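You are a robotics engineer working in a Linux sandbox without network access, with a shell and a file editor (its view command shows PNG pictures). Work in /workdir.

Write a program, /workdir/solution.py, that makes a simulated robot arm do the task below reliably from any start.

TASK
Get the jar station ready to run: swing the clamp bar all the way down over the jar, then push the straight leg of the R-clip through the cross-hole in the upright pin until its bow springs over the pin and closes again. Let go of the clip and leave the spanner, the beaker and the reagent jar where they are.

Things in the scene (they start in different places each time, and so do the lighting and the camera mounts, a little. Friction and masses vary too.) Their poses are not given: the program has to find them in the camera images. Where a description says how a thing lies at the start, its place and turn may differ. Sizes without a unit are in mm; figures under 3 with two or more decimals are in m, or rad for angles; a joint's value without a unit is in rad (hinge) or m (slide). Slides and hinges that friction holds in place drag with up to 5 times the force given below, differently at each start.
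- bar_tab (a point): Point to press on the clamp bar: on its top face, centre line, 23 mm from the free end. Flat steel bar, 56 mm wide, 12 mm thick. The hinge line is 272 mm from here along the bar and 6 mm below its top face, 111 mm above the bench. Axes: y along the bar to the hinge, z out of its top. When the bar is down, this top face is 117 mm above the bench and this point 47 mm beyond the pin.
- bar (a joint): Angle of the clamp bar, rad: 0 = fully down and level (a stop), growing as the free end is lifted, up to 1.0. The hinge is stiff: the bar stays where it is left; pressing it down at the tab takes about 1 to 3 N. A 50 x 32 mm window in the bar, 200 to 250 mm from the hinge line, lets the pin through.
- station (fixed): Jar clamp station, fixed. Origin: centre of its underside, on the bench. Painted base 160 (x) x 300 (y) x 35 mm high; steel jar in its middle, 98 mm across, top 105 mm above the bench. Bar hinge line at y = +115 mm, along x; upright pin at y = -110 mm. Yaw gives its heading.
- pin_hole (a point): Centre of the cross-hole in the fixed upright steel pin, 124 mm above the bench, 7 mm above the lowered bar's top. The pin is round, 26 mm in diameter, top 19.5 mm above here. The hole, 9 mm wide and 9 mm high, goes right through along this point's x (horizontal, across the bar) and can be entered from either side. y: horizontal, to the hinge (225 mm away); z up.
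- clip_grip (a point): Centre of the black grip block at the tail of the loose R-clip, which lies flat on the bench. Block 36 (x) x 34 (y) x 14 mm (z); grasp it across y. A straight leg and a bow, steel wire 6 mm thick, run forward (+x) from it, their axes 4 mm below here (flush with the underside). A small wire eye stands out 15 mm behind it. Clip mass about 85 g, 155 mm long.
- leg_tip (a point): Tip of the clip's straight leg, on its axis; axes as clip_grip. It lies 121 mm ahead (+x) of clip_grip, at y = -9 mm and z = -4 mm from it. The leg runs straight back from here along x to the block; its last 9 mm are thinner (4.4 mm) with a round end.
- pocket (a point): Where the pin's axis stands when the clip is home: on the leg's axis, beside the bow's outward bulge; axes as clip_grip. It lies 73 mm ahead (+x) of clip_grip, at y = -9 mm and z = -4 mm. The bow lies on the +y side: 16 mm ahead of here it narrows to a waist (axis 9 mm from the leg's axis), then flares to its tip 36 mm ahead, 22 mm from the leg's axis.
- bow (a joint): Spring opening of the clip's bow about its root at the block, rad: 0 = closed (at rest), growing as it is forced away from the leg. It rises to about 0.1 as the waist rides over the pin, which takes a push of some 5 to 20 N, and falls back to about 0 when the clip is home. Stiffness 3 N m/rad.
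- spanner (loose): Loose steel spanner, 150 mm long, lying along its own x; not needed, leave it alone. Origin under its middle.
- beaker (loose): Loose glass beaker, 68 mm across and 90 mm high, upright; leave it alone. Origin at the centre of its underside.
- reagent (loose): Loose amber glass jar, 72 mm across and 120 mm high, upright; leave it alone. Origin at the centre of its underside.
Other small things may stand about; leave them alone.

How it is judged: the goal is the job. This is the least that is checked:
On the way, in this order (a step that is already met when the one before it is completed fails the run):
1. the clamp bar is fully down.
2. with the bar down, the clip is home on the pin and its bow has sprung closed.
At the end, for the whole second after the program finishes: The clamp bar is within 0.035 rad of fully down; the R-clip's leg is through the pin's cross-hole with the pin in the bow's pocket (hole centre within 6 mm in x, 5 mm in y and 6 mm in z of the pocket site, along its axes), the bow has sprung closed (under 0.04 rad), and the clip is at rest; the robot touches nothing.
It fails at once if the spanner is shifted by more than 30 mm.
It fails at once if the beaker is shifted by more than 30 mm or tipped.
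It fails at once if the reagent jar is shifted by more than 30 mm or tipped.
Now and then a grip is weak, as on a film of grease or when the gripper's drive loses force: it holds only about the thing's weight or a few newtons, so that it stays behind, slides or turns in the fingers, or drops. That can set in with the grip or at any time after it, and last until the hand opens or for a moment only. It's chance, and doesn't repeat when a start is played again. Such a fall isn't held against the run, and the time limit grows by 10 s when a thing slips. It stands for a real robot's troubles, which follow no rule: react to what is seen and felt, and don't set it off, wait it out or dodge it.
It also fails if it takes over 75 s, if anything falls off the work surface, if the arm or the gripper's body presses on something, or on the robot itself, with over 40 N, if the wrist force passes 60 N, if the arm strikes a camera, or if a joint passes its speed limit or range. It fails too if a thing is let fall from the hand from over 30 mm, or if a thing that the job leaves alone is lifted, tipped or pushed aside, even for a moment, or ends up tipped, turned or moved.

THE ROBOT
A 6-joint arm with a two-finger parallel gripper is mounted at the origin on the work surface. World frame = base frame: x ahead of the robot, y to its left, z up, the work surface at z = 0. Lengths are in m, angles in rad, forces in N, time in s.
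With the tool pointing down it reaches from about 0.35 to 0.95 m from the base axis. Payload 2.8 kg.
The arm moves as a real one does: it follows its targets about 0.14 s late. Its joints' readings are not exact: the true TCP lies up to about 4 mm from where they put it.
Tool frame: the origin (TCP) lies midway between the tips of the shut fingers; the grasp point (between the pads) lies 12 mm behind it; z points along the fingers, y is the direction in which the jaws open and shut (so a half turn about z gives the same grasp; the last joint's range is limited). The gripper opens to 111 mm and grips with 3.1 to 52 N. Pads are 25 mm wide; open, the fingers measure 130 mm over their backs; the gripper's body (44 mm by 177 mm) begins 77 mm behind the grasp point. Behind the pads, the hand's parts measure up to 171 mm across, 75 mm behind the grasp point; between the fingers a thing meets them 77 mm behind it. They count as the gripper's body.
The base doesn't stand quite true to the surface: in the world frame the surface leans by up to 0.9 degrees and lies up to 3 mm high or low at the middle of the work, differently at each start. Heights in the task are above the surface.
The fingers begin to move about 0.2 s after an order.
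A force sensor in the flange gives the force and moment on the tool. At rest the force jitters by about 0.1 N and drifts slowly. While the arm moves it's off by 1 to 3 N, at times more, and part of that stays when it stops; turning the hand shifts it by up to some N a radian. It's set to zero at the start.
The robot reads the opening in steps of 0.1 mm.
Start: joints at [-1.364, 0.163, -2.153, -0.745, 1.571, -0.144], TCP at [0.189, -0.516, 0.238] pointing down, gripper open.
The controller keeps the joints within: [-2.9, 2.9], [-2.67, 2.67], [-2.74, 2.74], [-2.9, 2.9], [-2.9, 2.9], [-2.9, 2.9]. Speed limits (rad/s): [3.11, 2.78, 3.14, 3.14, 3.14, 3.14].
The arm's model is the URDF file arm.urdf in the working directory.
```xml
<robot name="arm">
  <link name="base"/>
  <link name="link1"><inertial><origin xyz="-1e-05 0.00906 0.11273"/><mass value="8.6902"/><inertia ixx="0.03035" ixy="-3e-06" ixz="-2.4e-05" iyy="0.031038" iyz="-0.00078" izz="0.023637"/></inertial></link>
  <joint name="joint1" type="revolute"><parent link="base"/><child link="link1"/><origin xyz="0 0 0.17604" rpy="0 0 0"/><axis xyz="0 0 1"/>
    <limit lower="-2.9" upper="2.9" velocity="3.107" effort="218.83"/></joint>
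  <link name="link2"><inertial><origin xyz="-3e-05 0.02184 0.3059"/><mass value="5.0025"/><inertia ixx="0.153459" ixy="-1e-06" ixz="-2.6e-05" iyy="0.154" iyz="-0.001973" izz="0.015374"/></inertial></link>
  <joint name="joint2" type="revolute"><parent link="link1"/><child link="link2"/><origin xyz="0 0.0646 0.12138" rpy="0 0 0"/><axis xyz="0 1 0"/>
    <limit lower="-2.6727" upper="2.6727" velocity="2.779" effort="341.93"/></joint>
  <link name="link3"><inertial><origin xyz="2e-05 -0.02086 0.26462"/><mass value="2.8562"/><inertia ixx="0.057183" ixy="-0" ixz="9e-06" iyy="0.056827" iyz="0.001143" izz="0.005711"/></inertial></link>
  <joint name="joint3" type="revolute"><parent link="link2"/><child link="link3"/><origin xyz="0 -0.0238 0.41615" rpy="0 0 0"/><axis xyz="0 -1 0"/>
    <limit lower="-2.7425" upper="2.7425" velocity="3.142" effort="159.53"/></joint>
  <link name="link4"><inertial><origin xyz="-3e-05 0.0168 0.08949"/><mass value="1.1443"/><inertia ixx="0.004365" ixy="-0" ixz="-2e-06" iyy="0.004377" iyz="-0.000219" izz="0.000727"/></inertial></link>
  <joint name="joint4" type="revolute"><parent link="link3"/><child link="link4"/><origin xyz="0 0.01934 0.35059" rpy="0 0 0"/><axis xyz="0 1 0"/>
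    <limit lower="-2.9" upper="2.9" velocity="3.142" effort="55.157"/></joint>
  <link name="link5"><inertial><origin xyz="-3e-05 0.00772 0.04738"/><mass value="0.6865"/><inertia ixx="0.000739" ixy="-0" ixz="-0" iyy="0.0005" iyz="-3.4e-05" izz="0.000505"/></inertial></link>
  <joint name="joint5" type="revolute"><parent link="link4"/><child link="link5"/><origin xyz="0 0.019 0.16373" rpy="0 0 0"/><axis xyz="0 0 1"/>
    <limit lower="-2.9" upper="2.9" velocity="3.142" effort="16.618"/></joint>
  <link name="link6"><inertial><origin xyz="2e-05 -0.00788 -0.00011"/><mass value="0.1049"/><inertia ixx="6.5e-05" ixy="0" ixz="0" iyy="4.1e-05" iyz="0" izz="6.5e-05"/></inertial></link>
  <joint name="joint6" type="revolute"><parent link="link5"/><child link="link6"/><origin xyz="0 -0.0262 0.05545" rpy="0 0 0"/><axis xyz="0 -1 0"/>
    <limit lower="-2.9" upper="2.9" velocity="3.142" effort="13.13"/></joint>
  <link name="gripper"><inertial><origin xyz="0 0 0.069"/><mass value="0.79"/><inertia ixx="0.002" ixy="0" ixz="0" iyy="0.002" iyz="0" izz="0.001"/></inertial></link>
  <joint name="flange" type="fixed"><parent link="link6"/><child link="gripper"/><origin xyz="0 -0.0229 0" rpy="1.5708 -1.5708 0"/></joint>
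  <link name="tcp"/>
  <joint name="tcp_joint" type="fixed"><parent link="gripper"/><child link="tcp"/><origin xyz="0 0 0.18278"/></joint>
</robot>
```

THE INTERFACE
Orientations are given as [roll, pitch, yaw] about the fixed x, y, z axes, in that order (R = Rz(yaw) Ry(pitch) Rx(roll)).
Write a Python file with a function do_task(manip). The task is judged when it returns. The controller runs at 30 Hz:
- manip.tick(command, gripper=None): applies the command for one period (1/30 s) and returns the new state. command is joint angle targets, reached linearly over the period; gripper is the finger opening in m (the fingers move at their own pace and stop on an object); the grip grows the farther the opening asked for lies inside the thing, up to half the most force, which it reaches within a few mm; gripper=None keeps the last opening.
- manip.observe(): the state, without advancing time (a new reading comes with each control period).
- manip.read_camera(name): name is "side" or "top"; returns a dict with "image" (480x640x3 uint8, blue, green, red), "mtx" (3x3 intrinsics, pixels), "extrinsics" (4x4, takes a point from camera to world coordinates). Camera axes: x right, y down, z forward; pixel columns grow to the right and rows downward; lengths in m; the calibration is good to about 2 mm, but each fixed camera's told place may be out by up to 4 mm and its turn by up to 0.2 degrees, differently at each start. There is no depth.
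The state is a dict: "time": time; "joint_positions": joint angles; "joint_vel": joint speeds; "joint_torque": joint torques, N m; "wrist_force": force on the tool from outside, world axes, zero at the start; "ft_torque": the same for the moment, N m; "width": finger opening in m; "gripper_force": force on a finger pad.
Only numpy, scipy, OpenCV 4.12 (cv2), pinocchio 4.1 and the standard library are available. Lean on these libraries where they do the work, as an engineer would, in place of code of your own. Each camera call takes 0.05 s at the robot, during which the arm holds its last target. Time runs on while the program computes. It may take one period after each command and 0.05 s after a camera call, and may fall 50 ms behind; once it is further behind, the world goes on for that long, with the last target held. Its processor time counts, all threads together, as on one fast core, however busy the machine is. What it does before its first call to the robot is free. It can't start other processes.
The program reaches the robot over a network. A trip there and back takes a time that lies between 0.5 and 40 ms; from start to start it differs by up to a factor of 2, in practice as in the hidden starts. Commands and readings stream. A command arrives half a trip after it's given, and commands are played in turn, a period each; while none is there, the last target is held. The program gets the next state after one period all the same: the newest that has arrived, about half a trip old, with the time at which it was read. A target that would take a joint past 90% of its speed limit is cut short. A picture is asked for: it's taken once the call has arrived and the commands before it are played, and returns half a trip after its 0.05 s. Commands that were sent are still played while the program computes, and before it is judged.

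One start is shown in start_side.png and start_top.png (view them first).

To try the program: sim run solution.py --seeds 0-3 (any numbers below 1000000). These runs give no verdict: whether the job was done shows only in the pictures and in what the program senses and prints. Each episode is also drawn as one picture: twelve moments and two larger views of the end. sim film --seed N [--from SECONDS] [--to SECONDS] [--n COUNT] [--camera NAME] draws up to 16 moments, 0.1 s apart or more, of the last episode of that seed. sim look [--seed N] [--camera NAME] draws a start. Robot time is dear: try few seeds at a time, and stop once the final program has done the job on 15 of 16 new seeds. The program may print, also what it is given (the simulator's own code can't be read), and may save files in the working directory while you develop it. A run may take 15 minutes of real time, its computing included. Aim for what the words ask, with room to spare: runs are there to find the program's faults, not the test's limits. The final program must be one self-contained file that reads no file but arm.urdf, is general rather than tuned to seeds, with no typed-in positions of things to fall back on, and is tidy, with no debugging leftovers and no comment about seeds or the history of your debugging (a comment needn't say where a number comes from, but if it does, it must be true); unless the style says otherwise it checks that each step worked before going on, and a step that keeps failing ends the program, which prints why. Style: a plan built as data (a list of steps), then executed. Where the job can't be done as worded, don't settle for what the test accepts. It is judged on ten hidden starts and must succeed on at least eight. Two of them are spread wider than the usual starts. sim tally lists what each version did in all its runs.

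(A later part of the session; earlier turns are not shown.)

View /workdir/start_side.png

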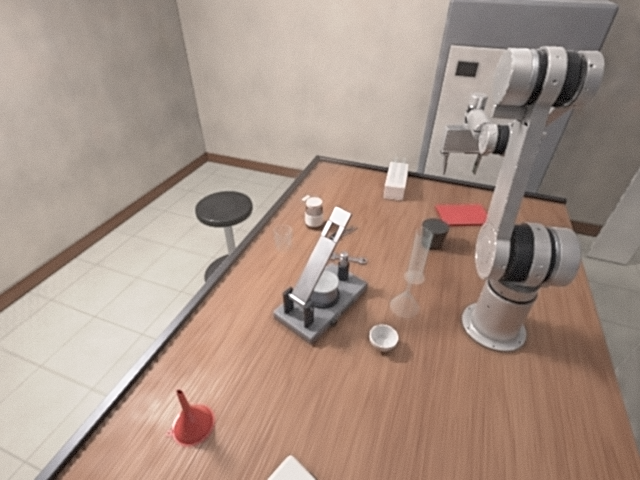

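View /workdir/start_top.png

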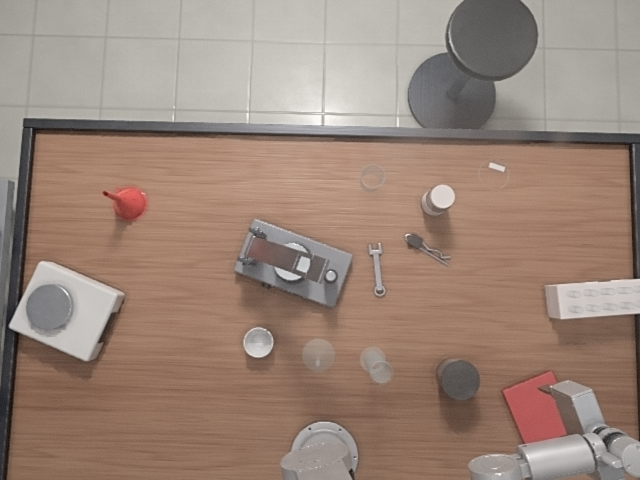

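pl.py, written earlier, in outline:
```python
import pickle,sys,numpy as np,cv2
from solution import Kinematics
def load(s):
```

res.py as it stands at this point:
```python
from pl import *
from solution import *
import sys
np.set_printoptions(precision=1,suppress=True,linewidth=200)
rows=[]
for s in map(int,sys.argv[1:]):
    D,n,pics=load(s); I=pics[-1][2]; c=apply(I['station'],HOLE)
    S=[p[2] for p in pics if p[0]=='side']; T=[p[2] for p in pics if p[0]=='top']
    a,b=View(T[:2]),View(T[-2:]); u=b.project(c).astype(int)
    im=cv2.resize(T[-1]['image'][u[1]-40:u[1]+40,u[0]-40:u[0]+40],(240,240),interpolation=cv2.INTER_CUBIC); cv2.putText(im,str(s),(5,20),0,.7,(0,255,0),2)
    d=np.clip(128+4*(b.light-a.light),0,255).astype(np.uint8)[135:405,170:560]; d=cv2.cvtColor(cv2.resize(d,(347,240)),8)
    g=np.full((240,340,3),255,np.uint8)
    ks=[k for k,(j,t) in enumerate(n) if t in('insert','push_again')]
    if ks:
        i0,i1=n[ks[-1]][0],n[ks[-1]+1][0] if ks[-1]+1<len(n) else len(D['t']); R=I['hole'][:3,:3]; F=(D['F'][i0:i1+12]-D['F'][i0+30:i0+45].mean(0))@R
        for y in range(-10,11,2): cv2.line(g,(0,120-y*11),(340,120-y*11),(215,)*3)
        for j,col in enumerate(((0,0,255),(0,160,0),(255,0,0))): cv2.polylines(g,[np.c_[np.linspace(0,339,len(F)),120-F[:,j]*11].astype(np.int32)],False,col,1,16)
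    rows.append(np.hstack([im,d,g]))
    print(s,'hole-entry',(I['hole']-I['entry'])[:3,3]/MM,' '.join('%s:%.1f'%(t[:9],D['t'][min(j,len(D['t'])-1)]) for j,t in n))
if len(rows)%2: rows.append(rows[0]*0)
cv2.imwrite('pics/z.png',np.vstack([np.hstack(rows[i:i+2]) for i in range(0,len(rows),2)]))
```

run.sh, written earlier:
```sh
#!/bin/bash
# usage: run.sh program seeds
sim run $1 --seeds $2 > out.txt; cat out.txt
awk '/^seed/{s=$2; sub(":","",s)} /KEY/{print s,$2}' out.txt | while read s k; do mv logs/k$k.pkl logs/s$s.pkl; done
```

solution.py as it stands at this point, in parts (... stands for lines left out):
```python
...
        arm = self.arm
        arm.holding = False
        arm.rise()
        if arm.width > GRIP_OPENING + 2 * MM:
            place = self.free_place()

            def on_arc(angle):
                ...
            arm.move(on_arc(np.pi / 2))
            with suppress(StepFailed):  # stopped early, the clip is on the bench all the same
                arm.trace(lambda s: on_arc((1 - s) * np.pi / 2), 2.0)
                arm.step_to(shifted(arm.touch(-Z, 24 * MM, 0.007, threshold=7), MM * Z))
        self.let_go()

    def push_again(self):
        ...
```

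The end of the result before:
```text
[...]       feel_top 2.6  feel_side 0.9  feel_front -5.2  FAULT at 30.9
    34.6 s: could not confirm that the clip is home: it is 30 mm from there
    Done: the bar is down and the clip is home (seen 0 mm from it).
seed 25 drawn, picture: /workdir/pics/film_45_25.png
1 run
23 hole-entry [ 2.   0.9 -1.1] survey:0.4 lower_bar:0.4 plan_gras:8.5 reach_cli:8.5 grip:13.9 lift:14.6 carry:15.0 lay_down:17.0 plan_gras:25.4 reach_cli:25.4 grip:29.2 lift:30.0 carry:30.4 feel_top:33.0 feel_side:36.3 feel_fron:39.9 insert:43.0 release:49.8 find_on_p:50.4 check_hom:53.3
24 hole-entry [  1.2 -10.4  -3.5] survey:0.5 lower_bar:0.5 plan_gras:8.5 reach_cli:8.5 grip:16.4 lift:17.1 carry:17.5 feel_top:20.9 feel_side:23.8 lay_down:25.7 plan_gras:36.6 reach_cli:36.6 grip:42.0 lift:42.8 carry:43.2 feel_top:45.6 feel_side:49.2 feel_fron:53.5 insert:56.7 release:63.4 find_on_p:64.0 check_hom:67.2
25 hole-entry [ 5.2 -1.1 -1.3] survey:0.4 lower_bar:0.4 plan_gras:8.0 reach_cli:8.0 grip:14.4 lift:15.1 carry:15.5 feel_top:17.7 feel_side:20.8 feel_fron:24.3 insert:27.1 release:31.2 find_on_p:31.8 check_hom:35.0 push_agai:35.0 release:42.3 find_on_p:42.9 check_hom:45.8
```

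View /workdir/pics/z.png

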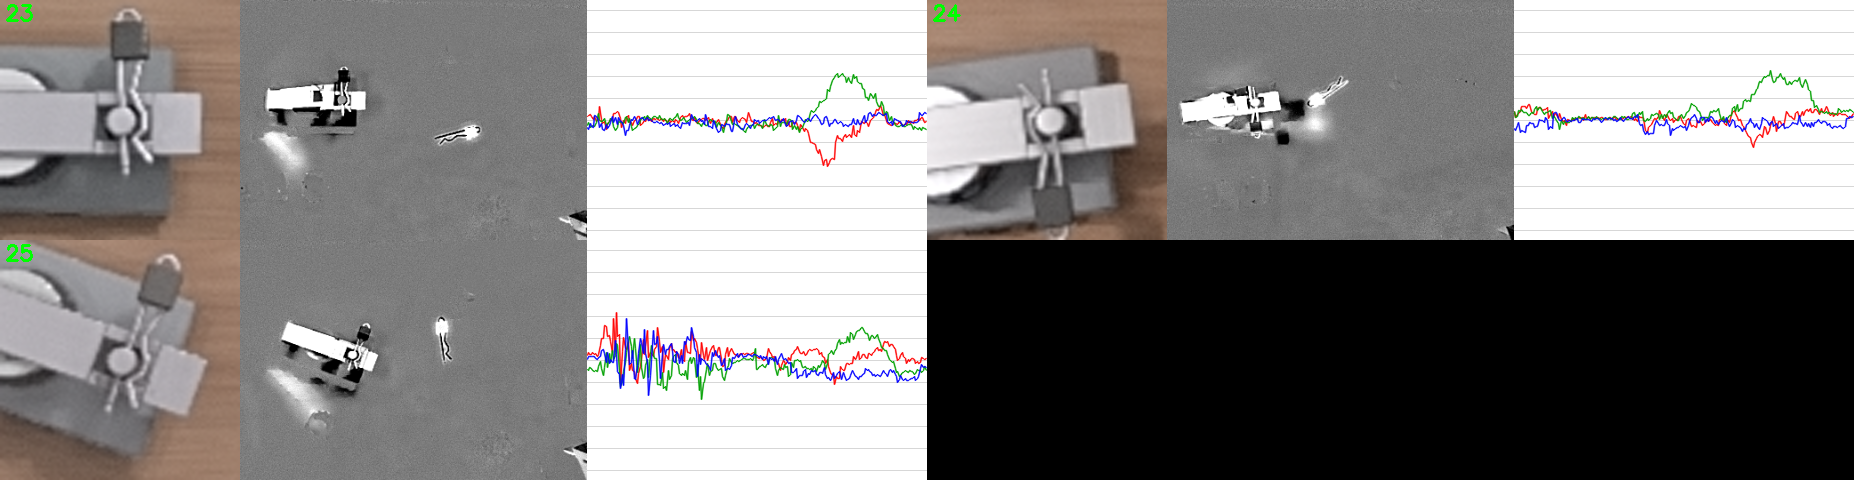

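```bash
cd /workdir; python3 - <<'E'
from pl import *
from solution import *
row=[]
for s in (23,24,25):
    D,n,pics=load(s); F=np.linalg.norm(D['F'],axis=1); print(s,D['t'][F.argmax()],F.max(),D['F'][F.argmax()])
    T=[p[2] for p in pics if p[0]=='top']; row.append(cv2.resize(T[2]['image'][140:340,220:520],None,fx=2.1,fy=2.1,interpolation=2))
cv2.imwrite('pics/z2.png',np.hstack(row))
E
python3 pl.py 24 24 46; sim film --seed 23 --from 16 --to 24 --n 16 --camera side
```

View /workdir/pics/z2.png

View /workdir/pics/z.png

```text
23 8.075 31.289128908577254 [-19.749158     1.80025988  24.20205385]
24 32.5833 38.77867890925386 [-24.9353332    4.11590914  29.41214695]
25 7.4917 33.06684510136405 [-18.18168116  -0.52678018  27.61458343]
picture: /workdir/pics/part_1_23.png
```

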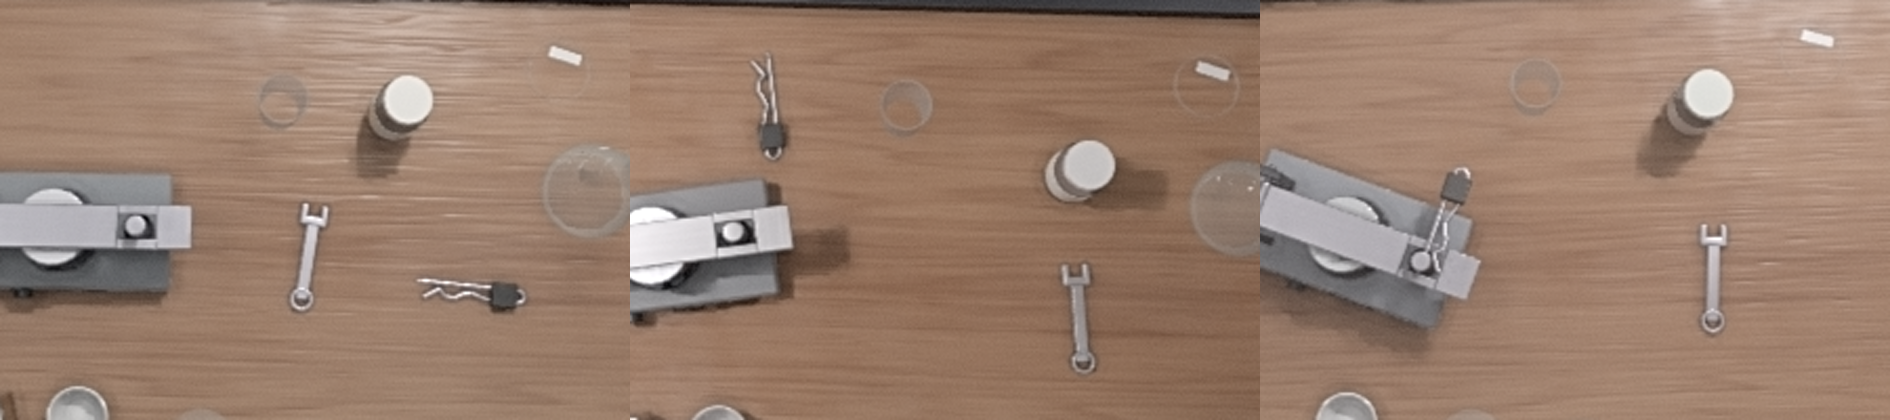

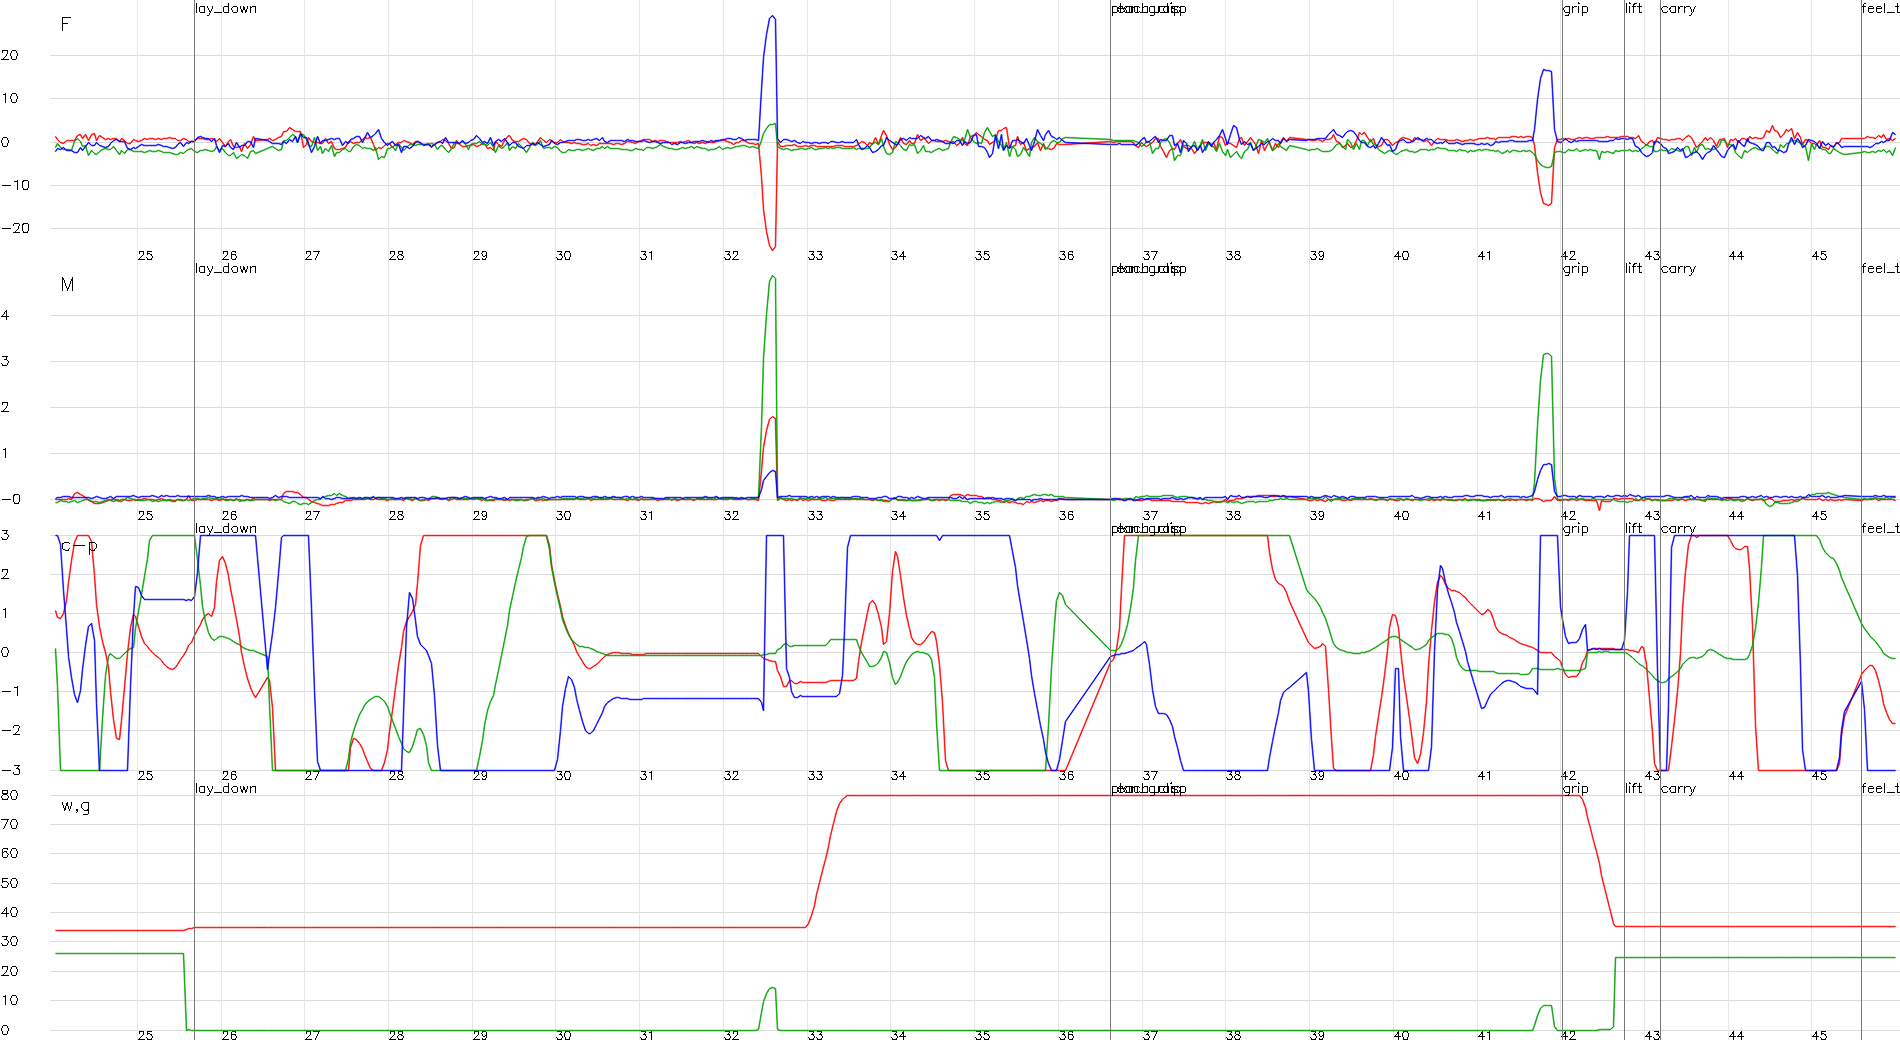

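```bash
cd /workdir; python3 - <<'E'
s=open('solution.py').read()
def rep(a,b):
    global s
    assert s.count(a)==1,(a,s.count(a)); s=s.replace(a,b)
rep("                arm.step_to(shifted(arm.touch(-Z, 24 * MM, 0.007, threshold=7), MM * Z))\n","")
rep("        if arm.width > GRIP_OPENING + 2 * MM:\n",'        if arm.width > GRIP_OPENING + 2 * MM and arm.state["gripper_force"] > 0.1:\n')
open('solution.py','w').write(s)
E
sed -n '/^# -* arm/,$p' solution.py; sed -n 1,62p solution.py; awk 'length>120' solution.py | wc -l
```

```bash
cd /workdir; cat solution.py wrap.py > dev.py; ./run.sh dev.py 26-33 | grep -v -e KEY -e drawn -e printed; python3 res.py 26 27 28 29 30 31 32 33 >/dev/null
```

View /workdir/pics/z.png

```text
# ---------------------------------------------------------------- arm

class Kinematics:
    def __init__(self):
        self.model = pin.buildModelFromUrdf("arm.urdf")
        self.data = self.model.createData()
        self.tcp = self.model.getFrameId("tcp")

    def forward(self, q):
        pin.framesForwardKinematics(self.model, self.data, np.asarray(q, float))
        return self.data.oMf[self.tcp].homogeneous.copy()

    def follow(self, T, q):
        """The joints next to q that put the tool at T, or None."""
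        for _ in range(40):
            error = pin.log6(pin.SE3(inverse(self.forward(q)) @ T)).vector
            if np.abs(error).max() < 1e-6:
                return q
            J = pin.computeFrameJacobian(self.model, self.data, q, self.tcp, pin.LOCAL)
            step = np.linalg.solve(J.T @ J + 1e-6 * np.eye(6), J.T @ error)
            q = q + step / max(1, np.abs(step).max() / 0.4)
        return None

    def solve(self, T):
        """The elbow-up joints within the limits that put the tool at T, or None."""
        heading = np.arctan2(T[1, 3], T[0, 3])
        q = np.array([heading, 0.3, -1.9, np.pi / 2 - 2.2, np.pi / 2, 0])
        turn = self.forward(q)[:3, :3].T @ T[:3, 1]
        q[5] = np.arctan2(-turn[0], turn[1])
        q = self.follow(T, q)
        if q is None:
            return None
        q[5] = (q[5] + np.pi) % (2 * np.pi) - np.pi
        return q if np.all(np.abs(q) < JOINT_LIMITS) and q[2] < -0.3 else None

    def gaps(self, q, opening, obstacles):
        """The distances in mm from nearby obstacle points to the hand, the wrist and the forearm."""
        tool = self.forward(q)
        forearm, wrist = self.data.oMi[3].homogeneous, self.data.oMi[4].homogeneous
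        points = obstacles[np.linalg.norm(obstacles - (tool + wrist)[:3, 3] / 2, axis=1) < 0.3]

        def box(frame, centre, half):
            return np.linalg.norm(np.maximum(np.abs(apply(inverse(frame), points) / MM - centre) - half, 0), axis=1)

        x, y, z = apply(inverse(wrist), points).T / MM
        return np.min([box(tool, (0, 0, -15), (13, opening / 2 / MM + 10, 15)),  # fingertips
                       box(tool, (0, 0, -58), (15, opening / 2 / MM + 22, 30)),  # finger roots
                       box(tool, (0, 0, -135), (23, 89, 48)),  # gripper body
                       box(wrist, (0, 19, 150), (33, 33, 105)),  # wrist tube
                       box(forearm, (0, -17, 200), (48, 17, 150)),
                       np.hypot(np.maximum(np.hypot(x, z) - 52, 0), np.maximum(np.abs(y + 42) - 82, 0))],  # joint 4's drum
                      axis=0)

    def crowding(self, tool, opening, obstacles):
        """A cost that grows as the arm nears obstacles or the ends of its reach."""
        q = self.solve(tool)
        if q is None:
            return np.inf
        nearness = np.maximum(1 - self.gaps(q, opening, obstacles) / 25, 0)
        reach = np.hypot(*self.data.oMi[4].translation[:2])
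        return 3 * np.sum(nearness ** 3) + 60 * nearness.max(initial=0) ** 5 + (max(0.2 - reach, reach - 0.66, 0) / 0.02) ** 2


def smooth(t):
    return t ** 3 * (10 - 15 * t + 6 * t * t)


class Arm:
    """Streams joint targets and keeps the latest readings."""

    def __init__(self, manip):
        self.manip = manip
        self.kin = Kinematics()
        self.state = manip.observe()
        self.q = self.start = np.array(self.state["joint_positions"])
        self.holding = False  # while set, a loss of pad force interrupts whatever the arm is doing
        self.weak_ticks = 0

    target = property(lambda self: self.kin.forward(self.q))
    tool = property(lambda self: self.kin.forward(self.state["joint_positions"]))
    force = property(lambda self: np.array(self.state["wrist_force"]))
    width = property(lambda self: self.state["width"])

    def tick(self, q, gripper=None):
        self.q = q
        self.state = self.manip.tick(q, gripper)
        self.weak_ticks = self.weak_ticks + 1 if self.holding and self.state["gripper_force"] < WEAK_GRIP else 0
        if self.weak_ticks == 3:
            self.holding = False
            raise StepFailed("the grip on the clip has gone weak")

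    def step_to(self, T):
        q = self.kin.follow(T, self.q)
        if q is None or np.any(np.abs(q) > JOINT_LIMITS + 0.04):
            raise StepFailed("the path leaves the arm's reach")
        self.tick(q)

    def wait(self, seconds, gripper=None):
        for _ in range(max(1, round(seconds / PERIOD))):
            self.tick(self.q, gripper)

    def stop(self):
        """Give up what is left of the way to the target."""
        self.tick(np.array(self.state["joint_positions"]))

    def open(self, opening):
        self.holding = False
        self.wait(0.6, opening)

    def look(self, name):
        return View([self.manip.read_camera(name) for _ in range(2)])

    def turn_joints(self, goal, seconds=None):
        start = self.q
        travel = np.max(np.abs(goal - start) * [1.4, 1.4, 1.4, 1, 1, 0.85])
        ticks = round((seconds or max(1.9 * travel / JOINT_SPEED, np.sqrt(travel), 0.2)) / PERIOD)
        for i in range(1, ticks + 1):
            step = start + smooth(i / ticks) * (goal - start) - self.q
            try:
                self.tick(self.q + step)
            except StepFailed:  # brake gently, so as not to fling the clip
                for share in np.linspace(1, 0, min(10, ticks - i)):
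                    self.tick(self.q + share * step)
                raise

    def rise(self, height=TRAVEL_HEIGHT):
        if self.target[2, 3] < height - MM:
            self.move(at_height(self.target, height), limit=45)

    def travel(self, T, load=np.zeros(3)):
        """Rise and swing over to above T, keeping the tool and a point it carries at travel height."""
        height = max(TRAVEL_HEIGHT, T[2, 3])
        for _ in range(2):
            start, goal = self.kin.follow(at_height(self.target, height), self.q), self.kin.solve(at_height(T, height))
            if start is None or goal is None:
                raise StepFailed("the pose is out of reach")
            path = [self.kin.forward(q) for q in np.linspace(start, goal, 12)]
            sag = TRAVEL_HEIGHT - 0.02 - min(apply(P, [load, np.zeros(3)])[:, 2].min() for P in path)
            if sag <= 0:
                break
            height += sag
        self.rise(self.kin.forward(start)[2, 3])
        self.turn_joints(goal)

    def descend(self, T):
        """Come straight down to just above something hard. Fast moves overshoot, so the last bit is slow."""
        self.move(shifted(T, 18 * MM * Z))
        self.move(T, speed=0.04)
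        self.arrive(1.5 * MM)

    def trace(self, path, seconds, limit=25):
        """Follow path(0..1), backing off if the force changes by more than the limit; gives the changes."""
        ticks, rest, passed, loads = max(2, int(seconds / PERIOD)), self.force, [], []
        for i in range(1, ticks + 1):
            self.step_to(path(smooth(i / ticks)))
            passed.append(self.q)
            loads.append(self.force - rest)
            if np.linalg.norm(loads[-1]) > limit:
                for q in passed[:-12:-1]:
                    self.tick(q)
                raise StepFailed("something is in the way")
        return np.array(loads)

    def move(self, T, speed=0.25, limit=25):
        """A straight move at the given mean speed."""
        start = self.target
        offset, turn = (T - start)[:3, 3], pin.log3(T[:3, :3] @ start[:3, :3].T)
        length = np.linalg.norm(offset) + 0.2 * np.linalg.norm(turn)

        def path(s):
            P = shifted(start, s * offset)
            P[:3, :3] = pin.exp3(s * turn) @ start[:3, :3]
            return P

        self.trace(path, max(length / speed, 2.2 * np.sqrt(length), 0.2), limit)

    def arrive(self, tolerance=2 * MM, timeout=1.0):
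        """Wait for the arm to catch up with its target."""
        for _ in range(int(timeout / PERIOD)):
            if np.linalg.norm((self.tool - self.target)[:3, 3]) < tolerance:
                break
            self.tick(self.q)

    def preload(self, T, direction):
        """Reach T with every joint already turning the way it must to go on along the direction.

        The joints stick for a while when they reverse, which would bend a slow straight move.
        """
        goal = self.kin.follow(T, self.q)
        onward = np.sign(self.kin.follow(shifted(T, 0.02 * direction), goal) - goal)
        back = self.kin.follow(shifted(T, -5 * MM * direction), goal) - onward * 0.005
        self.turn_joints(back, 0.35)
        self.wait(0.2)
        self.turn_joints(goal, 0.2)
        self.arrive(0.7 * MM, 1.5)

    def gauge(self, direction, point):
        """A function giving the force that opposes the direction at a point of the tool, and its noise.

        The sensor's moment is far steadier than its force, so the two are weighted accordingly.
        """
        lever = np.cross(self.tool[:3, :3] @ (point + SENSOR_TO_TCP * Z), direction)
        weights = np.r_[direction / FORCE_NOISE ** 2, lever / MOMENT_NOISE ** 2]
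        variance = 1 / (weights @ np.r_[direction, lever])
        return lambda: -variance * weights @ np.r_[self.force, self.state["ft_torque"]], np.sqrt(variance)

    def touch(self, direction, distance, speed, point=np.zeros(3), threshold=0.0):
        """Creep until a point of the tool meets something, then unload; gives the tool's pose as they part.

        Parting is measured, not meeting, because the contact may shift a held thing in the fingers.
        """
        read, noise = self.gauge(direction, point)
        threshold = max(threshold, 4 * noise)
        start, depths, loads = self.target, [], []

        def creep(depth):
            self.step_to(shifted(start, depth * direction))
            depths.append((self.tool - start)[:3, 3] @ direction)
            loads.append(read())

        for depth in np.arange(0, distance, speed * PERIOD):
            creep(depth)
            rest = np.median(loads[:max(len(loads) - 8, 3)])
            if loads[-1] - rest > 2 * threshold or min(loads[-2:]) - rest > threshold:
                break
        else:
            raise StepFailed("nothing was felt where expected")
        felt, turning = depths[-1], len(depths)
        for i in range(int(1.5 / PERIOD)):
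            creep(felt - 5 * MM)
            if i > 5 and (loads[-1] - rest < 0.4 * threshold or depths[-1] < felt - 3 * MM):
                break
        deepest = turning + np.argmax(depths[turning:])
        return shifted(start, kink(np.array(depths[deepest:]), np.array(loads[deepest:]) - rest) * direction)


def kink(depths, loads):
    """The depth from which the load grows in proportion."""
    onsets = depths.max() - np.arange(0.1 * MM, np.ptp(depths) + 0.5 * MM, 0.1 * MM)
    ramps = np.maximum(depths - onsets[:, None], 0)
    return onsets[np.argmax(ramps @ loads / np.linalg.norm(ramps, axis=1))]


# ---------------------------------------------------------------- the job

def lay_offset(forward, angle):
    """Where the block is, from its place on the bench, when the clip stands on its tip at an angle."""
    return LEG_TIP[0] * ((1 - np.cos(angle)) * forward + np.sin(angle) * Z) + 10 * MM * Z


class Job:
    """What is known of the scene, and the actions the plan is made of."""

    def __init__(self, manip):
        self.arm = Arm(manip)
        self.kin = self.arm.kin
        self.top = self.side = None  # the latest pictures with the arm out of the way
        self.backdrop = None  # a side picture of the closed station
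        self.station = self.bar_angle = self.obstacles = None
        self.level = 0.0  # the bench's height under the station, as the arm reckons it
        self.pick = self.opening = None  # the tool's pose and opening for taking the clip
        self.grasp = None  # the same pose at the height the bench was felt
        self.hold = None  # the tool's pose in the held clip's frame
        self.entry = None  # the hole's centre with the seated clip's axes, as the camera sees it
        self.hole = None  # the same as the arm reckons it, refined by touch
        self.depth = None  # of a clip left hanging in the hole

    # -- the bar

    def survey(self):
        self.top, self.side = self.arm.look("top"), self.arm.look("side")
        self.station, self.bar_angle = find_station(self.top, self.side)
        self.obstacles = find_obstacles(self.top, self.side, self.station)

    def lower_bar(self):
        arm, first, last = self.arm, self.bar_angle + 0.13, 0.045

        def on_tab(angle, turn):
            tab = apply(bar_pose(angle), (0, -PRESS_RADIUS, BAR_HALF_THICK))
            return self.station @ pose(tab, x=np.pi, z=turn)

        def wrist_turn(turn):
            q = self.kin.solve(on_tab(first, turn))
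            return np.inf if q is None else abs(q[5])

        turn = min((0, np.pi), key=wrist_turn)
        above = shifted(on_tab(first, turn), 0.04 * Z)
        arm.wait(PERIOD, gripper=0.0)
        arm.travel(above)
        arm.move(on_tab(first, turn))
        loads = arm.trace(lambda s: on_tab(first + s * (last - first), turn), 1 + 1.4 * first, limit=35)
        drag = max(np.median(loads[len(loads) // 2:, 2]), 0)
        self.level = arm.touch(-Z, 28 * MM, 0.006, threshold=drag + 5)[2, 3] - BAR_TOP
        if self.level > 11 * MM:
            raise StepFailed("the bar stopped short of level")

    # -- taking the clip

    def plan_grasp(self):
        """Find the clip; choose the hand's lean and the side of the hole that leave the most room."""
        clip = find_clip(self.top)
        local = apply(inverse(clip), self.obstacles)
        own = np.linalg.norm(local, axis=1) < 0.15
        own[own] = (clip_distance(*local[own, :2].T) < 14 * MM) & (self.obstacles[own, 2] < 15 * MM)
        self.obstacles = self.obstacles[~own]
        upright = pose((*clip[:2, 3], 0), z=np.arctan2(clip[1, 0], clip[0, 0]))
        best = (np.inf,)
        for lean in np.radians(sorted(range(-48, 49, 8), key=abs)):
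            for turn in (0, np.pi):
                awkward = (lean / 0.2) ** 2
                if awkward >= best[0]:
                    continue
                fingertips = (-15 * MM * np.sin(lean), 0, 1.5 * MM + PAD_HALF_WIDTH * abs(np.sin(lean)))
                pick = upright @ pose(fingertips, y=lean, x=np.pi, z=turn)
                hold = inverse(clip) @ pick
                taking, opening = min((self.kin.crowding(pick, mm * MM, self.obstacles) + tight, mm * MM)
                                      for mm, tight in ((80, 0), (70, 1), (62, 6)))
                for side in (0, np.pi):
                    entry = self.station @ pose(HOLE, z=side, x=0 if clip[2, 2] > 0 else np.pi)
                    placing = max(self.kin.crowding(entry @ pose(np.array(tip) * MM - LEG_TIP) @ hold, 0.04, self.obstacles)
                                  for tip in ((55, 0, 0), (-50, 10, 0), (26, 45, 0)))
                    cost = awkward + taking + placing + 0.3 * (entry[:3, 0] @ entry[:3, 3] > 0)
< truncated lines 323-325 >
...NG:
            raise StepFailed("the clip is out of reach, or the arm would run into something")
        _, self.pick, self.opening, self.hold, self.entry = best
        self.hole = shifted(self.entry, self.level * Z)

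    def reach_clip(self):
        """Lower the open fingers around the block until they feel the bench."""
        arm = self.arm
        arm.rise(0.17)
        arm.wait(PERIOD, gripper=self.opening)
        arm.travel(self.pick)
        self.backdrop = arm.look("side")
        arm.descend(shifted(self.pick, (self.level + 6 * MM) * Z))
        self.grasp = shifted(arm.touch(-Z, 20 * MM, 0.0055, threshold=2.5), 1.5 * MM * Z)
        arm.step_to(self.grasp)

    def grip(self):
        arm = self.arm
        arm.wait(0.3, gripper=GRIP_OPENING)
        arm.stop()  # a joint breaking free now would force the gripped block onto what it rests on
        for _ in range(20):
            before = arm.width
            arm.wait(2 * PERIOD)
            if before - arm.width < 0.15 * MM:
                break
        self.check_held()

    def lift(self):
        """Lift only a little at first, so that a clip that slips has not far to go."""
        self.arm.move(shifted(self.grasp, 25 * MM * Z), limit=45)
        self.arm.wait(0.1)
        self.check_held()

    def check_held(self):
        if abs(self.arm.width - 2 * BLOCK_HALF[1]) > 2 * MM:
            raise StepFailed(f"the clip's block is not in the fingers (opening {self.arm.width / MM:.1f} mm)")
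        if self.arm.state["gripper_force"] < WEAK_GRIP:
            raise StepFailed("the grip on the clip is weak")
        self.arm.holding = True

    # -- finding the hole

    def tip_at(self, depth, aside, above):
        """The tool's pose for a place of the leg's tip, in mm from the hole's centre; aside is to the bow's side."""
        tip = np.array([depth, aside, above * np.sign(self.hole[2, 2])]) * MM
        return self.hole @ pose(tip - LEG_TIP) @ self.hold

    def on_leg(self, back):
        """The point of the leg so many mm back from its tip, in the tool's frame."""
        return apply(inverse(self.hold), LEG_TIP - back * MM * X)

    def feel(self, direction, expected, doubt, speed, back, threshold=0.0):
        """Touch the pin with the leg and correct the hole's place by how far that was from expected."""
        self.arm.arrive()
        gap = (expected - self.arm.target)[:3, 3] @ direction
        contact = self.arm.touch(direction, gap + doubt + 4 * MM, speed, self.on_leg(back), threshold)
        self.check_held()
        error = (contact - expected)[:3, 3] @ direction
        if abs(error) > doubt:
            raise StepFailed(f"the pin was felt {abs(error) / MM:.0f} mm from where it should be")
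        self.hole = shifted(self.hole, error * direction)
        return error

    def carry(self):
        arm = self.arm
        arm.travel(self.tip_at(24, -6, 0), self.on_leg(0))
        arm.arrive(3 * MM)
        self.check_held()
        if clip_droops(arm.look("side"), (self.side, self.backdrop), arm.tool @ inverse(self.hold)):
            raise StepFailed("the clip has turned in the fingers")

    def feel_top(self):
        """This touch comes first and is firm, since it also settles a block that sits askew between the pads."""
        self.arm.move(self.tip_at(24, -6, 55), limit=12)
        self.arm.move(self.tip_at(24, -6, 33), speed=0.05, limit=10)
        resting = self.tip_at(24, -6, (PIN_ABOVE_HOLE + WIRE_RADIUS) / MM)
        droop = -self.feel(-Z, resting, 14 * MM, 0.009, 24, threshold=2.2)
        # The bar's stop already gave the pin's height, so the difference is the clip's pitch in the fingers.
        pivot = LEG_TIP - 24 * MM * X
        pitch = np.sign(self.hole[2, 2]) * droop / pivot[0]
        self.hold = pose(pivot) @ inverse(pose(pivot, y=pitch)) @ self.hold

    def feel_side(self):
        self.arm.move(self.tip_at(24, -6, 31), limit=12)
        self.arm.move(self.tip_at(26, 40, 31), limit=12)
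        self.arm.move(self.tip_at(26, 40, 10), limit=12)
        self.feel(-self.hole[:3, 1], self.tip_at(26, (PIN_RADIUS + WIRE_RADIUS) / MM, 10), 21 * MM, 0.014, 26)

    def feel_front(self):
        self.arm.move(self.tip_at(26, 22, 10), limit=12)
        self.arm.move(self.tip_at(-36, 22, 11), limit=12)
        self.arm.move(self.tip_at(-36, 0, 11), limit=12)
        self.feel(self.hole[:3, 0], self.tip_at(-PIN_RADIUS / MM, 0, 11), 21 * MM, 0.015, 0)

    # -- seating the clip

    def insert(self):
        """Thread the leg and push the clip home. It is only left there if the leg is felt to be in the hole."""
        arm, start = self.arm, -PIN_RADIUS - 4 * MM
        try:
            arm.preload(self.tip_at(start / MM, 0, 0), self.hole[:3, 0])
            if self.push(start) < 1.5:  # no bow was felt, so see whether the hole's wall is there
                arm.touch(self.hole[:3, 1], 7 * MM, 0.01, self.on_leg(40))
        except StepFailed:
            arm.holding = False
            arm.move(self.tip_at(-35, 0, 0), speed=0.05)
            raise

    def push(self, start):
        """Move the clip from a depth to home; gives the greatest load felt."""
        arm = self.arm
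        gauges = [arm.gauge(self.hole[:3, axis], self.on_leg(20))[0] for axis in (0, 1)]
        readings = []
        for _ in range(4):
            arm.wait(PERIOD)
            readings.append([read() for read in gauges])
        rest, loads = np.mean(readings, axis=0), []
        for depth in np.linspace(start, HOME_DEPTH, int(abs(HOME_DEPTH - start) / (0.016 * PERIOD)) + 2):
            arm.holding = depth < CARRIED_DEPTH  # further in, a grip that fails only ends the push
            arm.step_to(self.tip_at(depth / MM, 0, 0))
            loads.append([read() for read in gauges] - rest)
            ahead, aside = loads[-1]
            if arm.holding and (ahead > 7 or abs(aside) > 9 or np.median(loads[-16:], axis=0)[0] > 3):
                raise StepFailed("the leg missed the hole")
            if not arm.holding and (abs(ahead) > 28 or arm.state["gripper_force"] < WEAK_GRIP):
                arm.stop()
                return np.inf
        arm.wait(0.3)
        return np.abs(ndimage.median_filter(loads, (5, 1))).max()

    def release(self):
        self.arm.open(60 * MM)
        if self.arm.width < 45 * MM:
            raise StepFailed("the fingers did not open")

    def find_on_pin(self):
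        self.stand_back()
        self.depth = depth_on_pin(self.top, self.entry)
        if self.depth is None:
            raise StepFailed("its block does not show there")

    def check_home(self):
        """Within this range the bow's spring keeps the pin in its pocket."""
        if abs(self.depth - HOME_DEPTH) > 8.5 * MM:
            raise StepFailed(f"it is {abs(self.depth - HOME_DEPTH) / MM:.0f} mm from there")

    # -- recovering

    def stand_back(self):
        """Take the hand out of the cameras' way and look afresh."""
        arm = self.arm
        arm.rise()
        away = self.kin.follow(at_height(self.kin.forward(arm.start), TRAVEL_HEIGHT + 0.03), arm.start)
        arm.turn_joints(np.r_[away[:5], arm.q[5]])
        arm.wait(0.15)
        self.top, self.side = arm.look("top"), arm.look("side")

    def let_go(self):
        self.arm.open(self.opening)
        self.stand_back()

    def put_back(self):
        """Let go of a clip that has hardly left the bench, and bring the fingers down around it again."""
        self.arm.holding = False
        self.arm.move(shifted(self.grasp, 6 * MM * Z), speed=0.04)
        self.arm.open(self.opening)
        self.grasp = shifted(self.arm.touch(-Z, 12 * MM, 0.0055, threshold=2.5), 1.5 * MM * Z)
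        self.arm.step_to(self.grasp)

    def go_up(self):
        self.arm.rise()

    def free_place(self):
        """The roomiest pose on the bench for laying the clip down, about as the hand now points it."""
        clip = self.arm.target @ inverse(self.hold)
        heading = np.arctan2(clip[1, 0], clip[0, 0]) - np.arctan2(clip[1, 3], clip[0, 3])
        swept = [(x, 0, 0) for x in np.arange(-0.04, 0.17, 0.02)] + [(0, y, 0) for y in (-0.04, 0.04)]
        swept += [lay_offset(X, angle) + LEG_TIP[0] * X for angle in np.linspace(0, np.pi / 2, 6)]
        places = [pose(z=azimuth) @ pose((radius, 0, self.level + BLOCK_HALF[2]), z=heading + turn)
                  for azimuth in np.arange(-0.75, 0.2, 0.06) for radius in np.arange(0.46, 0.75, 0.04)
                  for turn in (0, -0.6, 0.6, -1.2, 1.2)]
        room = spatial.cKDTree(self.obstacles).query([apply(T, swept) for T in places])[0].min(axis=1)
        options = []
        for i in np.argsort(-room)[:20]:
            place = places[i] @ pose(x=0 if self.entry[2, 2] > 0 else np.pi)
            ends = [shifted(place @ self.hold, lay_offset(place[:3, 0], angle)) for angle in (0, np.pi / 2)]
            options.append((sum(self.kin.crowding(T, 0.07, self.obstacles) for T in ends) - room[i] / 0.01, place))
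        cost, place = min(options, key=lambda option: option[0])
        if cost > MAX_CROWDING:
            raise StepFailed("there is no free place for the clip")
        return place

    def lay_down(self):
        """Lay the clip flat on the bench, however it hangs, by swinging its block down about its tip."""
        arm = self.arm
        arm.holding = False
        arm.rise()
        if arm.width > GRIP_OPENING + 2 * MM and arm.state["gripper_force"] > 0.1:
            place = self.free_place()

            def on_arc(angle):
                return shifted(place @ self.hold, lay_offset(place[:3, 0], angle))

            arm.travel(on_arc(np.pi / 2), self.on_leg(0))
            arm.move(on_arc(np.pi / 2))
            with suppress(StepFailed):  # stopped early, the clip is on the bench all the same
                arm.trace(lambda s: on_arc((1 - s) * np.pi / 2), 2.0)
        self.let_go()

    def push_again(self):
        """Take a new grip on the clip where it hangs in the hole, level it and push."""
        arm, depth = self.arm, self.depth
        grasp = hanging(self.hole, depth) @ self.hold
        arm.wait(PERIOD, gripper=75 * MM)
        arm.travel(grasp)
        arm.descend(grasp)
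        self.grip()
        arm.holding = False
        arm.move(self.tip_at(depth / MM, 0, 0), speed=0.05)
        arm.arrive(MM)
        self.push(depth)


# A step that fails is followed by its next untried recovery: an action, and the step to resume at.
Step = namedtuple("Step", "name action recoveries")
LOOK_AGAIN = (Job.stand_back, "survey the bench")
FIND_AGAIN = (Job.stand_back, "plan the grasp")
REACH_AGAIN = (Job.let_go, "plan the grasp")
GRIP_AGAIN = (Job.put_back, "grip the clip")
FEEL_AGAIN = (Job.go_up, "carry the clip to the pin")
START_AGAIN = (Job.lay_down, "plan the grasp")
PUSH_AGAIN = (Job.push_again, "let go")

PLAN = [
    Step("survey the bench", Job.survey, [LOOK_AGAIN]),
    Step("lower the bar", Job.lower_bar, [LOOK_AGAIN] * 2),
    Step("plan the grasp", Job.plan_grasp, [FIND_AGAIN] * 2),
    Step("reach the clip", Job.reach_clip, [REACH_AGAIN] * 2),
    Step("grip the clip", Job.grip, [REACH_AGAIN] * 3),
    Step("lift the clip", Job.lift, [GRIP_AGAIN] * 3),
    Step("carry the clip to the pin", Job.carry, [START_AGAIN] * 3),
    Step("feel the pin's top", Job.feel_top, [START_AGAIN] * 2),
    Step("feel the pin's side", Job.feel_side, [START_AGAIN] * 2),
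    Step("feel the pin's front", Job.feel_front, [START_AGAIN] * 2),
    Step("push the clip home", Job.insert, [FEEL_AGAIN, START_AGAIN, FEEL_AGAIN]),
    Step("let go", Job.release, [(Job.release, "let go")]),
    Step("see the clip on the pin", Job.find_on_pin, [FIND_AGAIN] * 2),
    Step("confirm that the clip is home", Job.check_home, [PUSH_AGAIN] * 3),
]


def do_task(manip):
    job, failures, index = Job(manip), Counter(), 0
    while index < len(PLAN):
        step = PLAN[index]
        try:
            step.action(job)
            index += 1
        except StepFailed as why:
            print(f"{job.arm.state['time']:.1f} s: could not {step.name}: {why}")
            if failures[step.name] == len(step.recoveries):
                print("Giving up: there is nothing left to try for this step.")
                return
            recover, resume = step.recoveries[failures[step.name]]
            failures[step.name] += 1
            index = [s.name for s in PLAN].index(resume)
            try:
                recover(job)
            except StepFailed as why:
                print(f"The recovery failed too: {why}")
    print(f"Done: the bar is down and the clip is home (seen {abs(job.depth - HOME_DEPTH) / MM:.0f} mm from it).")
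"""Swing the clamp bar down, then lock it with the R-clip.

The cameras give the station, the clip and the obstacles to within some mm. That is too coarse
for the cross-hole, so the pin is then located by touching it with the held clip's own leg.
"""
from collections import Counter, namedtuple
from contextlib import suppress

import cv2
import numpy as np
import pinocchio as pin
from scipy import ndimage, optimize, spatial

MM = 1e-3
PERIOD = 1 / 30
X, Y, Z = np.eye(3)

# Station, in its own frame.
BASE_HALF = np.array([80, 150]) * MM
BASE_TOP = 35 * MM
HINGE = np.array([0, 115, 111]) * MM
HOLE = np.array([0, -110, 124]) * MM
PIN_RADIUS = 13 * MM
PIN_ABOVE_HOLE = 19.5 * MM
BAR_HALF_WIDTH, BAR_HALF_THICK, BAR_LENGTH = 28 * MM, 6 * MM, 295 * MM
BAR_TOP = HINGE[2] + BAR_HALF_THICK
WINDOW = np.array([200, 250, 16]) * MM  # near and far end from the hinge, half width
PRESS_RADIUS = 270 * MM

# Clip, in the frame of its grip block.
BLOCK_HALF = np.array([18, 17, 7]) * MM
LEG_TIP = np.array([121, -9, -4]) * MM
POCKET = np.array([73, -9, -4]) * MM
WIRE_RADIUS = 3 * MM
HOME_DEPTH = LEG_TIP[0] - POCKET[0]  # depth: how far the leg's tip is past the pin's axis
CARRIED_DEPTH = 9 * MM  # from this depth on the hole carries the clip; the bow is still clear of the pin
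HANG_ANGLE = 0.11  # let go in the hole, the clip sags by the leg's play
OVERTURNED_PITCH = 0.08  # upside down on the bench, it rests on its block and its tips
WIRES = [np.array([(x, y, -4) for x, y in line]) * MM for line in (
    [(18, -9), (119, -9)],
    [(18, 9), (45, 1), (66, 9), (80, 9), (89, 0), (109, 13)],
    [(-18, -9), (-27, -7), (-31, 0), (-27, 7), (-18, 9)])]

# Robot.
JOINT_LIMITS = np.array([2.9, 2.67, 2.74, 2.9, 2.9, 2.9]) - 0.06
JOINT_SPEED = 1.8
PAD_HALF_WIDTH = 12.5 * MM
SENSOR_TO_TCP = 183 * MM
FORCE_NOISE, MOMENT_NOISE = 0.5, 0.06  # while creeping; the moment's includes friction at the contact
TRAVEL_HEIGHT = 0.26  # even a dangling clip clears the jars
MAX_CROWDING = 1500  # more than this is a sure collision
GRIP_OPENING = 10 * MM
WEAK_GRIP = 13.0  # half the pad force of a sound grip
SEARCH_AREA = np.array([[0.16, -0.7], [0.92, 0.6]])  # the part of the bench within reach


class StepFailed(Exception):
    """A step's check did not pass."""


# ---------------------------------------------------------------- geometry

4
```

```text
seed 26: ran (41.59 s, 0.73 s of it while the program computed)
  peaks (forces smoothed over 0.04 s; joint_speed as a share of its limit): {'wrist_N': 28.52, 'joint_speed': 0.65}
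      lean -0 open 80 far 1 up 1 level -2.2 [ 0.43  -0.208]
      feel_top 1.6  feel_side -0.9  feel_front -8.2Done: the bar is down and the clip is home (seen 2 mm from it).
seed 27: ran (40.4 s, 1.11 s of it while the program computed)
  peaks (forces smoothed over 0.04 s; joint_speed as a share of its limit): {'wrist_N': 20.54, 'joint_speed': 0.45}
      lean -32 open 62 far 1 up 1 level 3.1 [ 0.685 -0.185]
      feel_top 0.9  feel_side -2.0  feel_front -1.3Done: the bar is down and the clip is home (seen 5 mm from it).
seed 28: ran (40.08 s, 1.57 s of it while the program computed)
  peaks (forces smoothed over 0.04 s; joint_speed as a share of its limit): {'wrist_N': 23.65, 'joint_speed': 0.49}
      lean -40 open 70 far 1 up 1 level 3.0 [0.636 0.054]
      feel_top 3.7  feel_side -5.3  feel_front -4.9Done: the bar is down and the clip is home (seen 1 mm from it).
seed 29: ran (40.14 s, 1.22 s of it while the program computed)
  peaks (forces smoothed over 0.04 s; joint_speed as a share of its limit): {'wrist_N': 24.61, 'joint_speed': 0.64}
      lean -32 open 80 far 1 up 1 level -0.1 [ 0.526 -0.156]
      feel_top 1.0  feel_side -3.7  feel_front -4.6Done: the bar is down and the clip is home (seen 1 mm from it).
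seed 30: ran (40.84 s, 0.62 s of it while the program computed)
  peaks (forces smoothed over 0.04 s; joint_speed as a share of its limit): {'wrist_N': 27.9, 'joint_speed': 0.66}
      lean -0 open 80 far 1 up 1 level -1.4 [ 0.625 -0.132]
      feel_top 0.2  feel_side 0.2  feel_front -2.9Done: the bar is down and the clip is home (seen 2 mm from it).
seed 31: ran (42.11 s, 1.09 s of it while the program computed)
  peaks (forces smoothed over 0.04 s; joint_speed as a share of its limit): {'wrist_N': 24.53, 'joint_speed': 0.62}
      lean -0 open 80 far 1 up 1 level 0.9 [ 0.424 -0.269]
      feel_top 4.3  feel_side -2.6  feel_front 9.138.1 s: could not see the clip on the pin: its block does not show there
    39.0 s: could not plan the grasp: the clip is not to be seen lying on the bench
    39.7 s: could not plan the grasp: the clip is not to be seen lying on the bench
    40.4 s: could not plan the grasp: the clip is not to be seen lying on the bench
    Giving up: there is nothing left to try for this step.
seed 32: ran (39.59 s, 0.55 s of it while the program computed)
  peaks (forces smoothed over 0.04 s; joint_speed as a share of its limit): {'wrist_N': 24.76, 'joint_speed': 0.69}
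      lean 0 open 80 far 1 up 1 level 1.1 [ 0.415 -0.108]
      feel_top 3.2  feel_side -8.3  feel_front -11.5Done: the bar is down and the clip is home (seen 1 mm from it).
seed 33: ran (38.86 s, 0.5 s of it while the program computed)
  peaks (forces smoothed over 0.04 s; joint_speed as a share of its limit): {'wrist_N': 26.29, 'joint_speed': 0.63}
      lean 0 open 80 far 1 up 1 level -1.1 [ 0.445 -0.214]
      feel_top -2.4  feel_side -2.5  feel_front -0.8Done: the bar is down and the clip is home (seen 1 mm from it).
8 run
```

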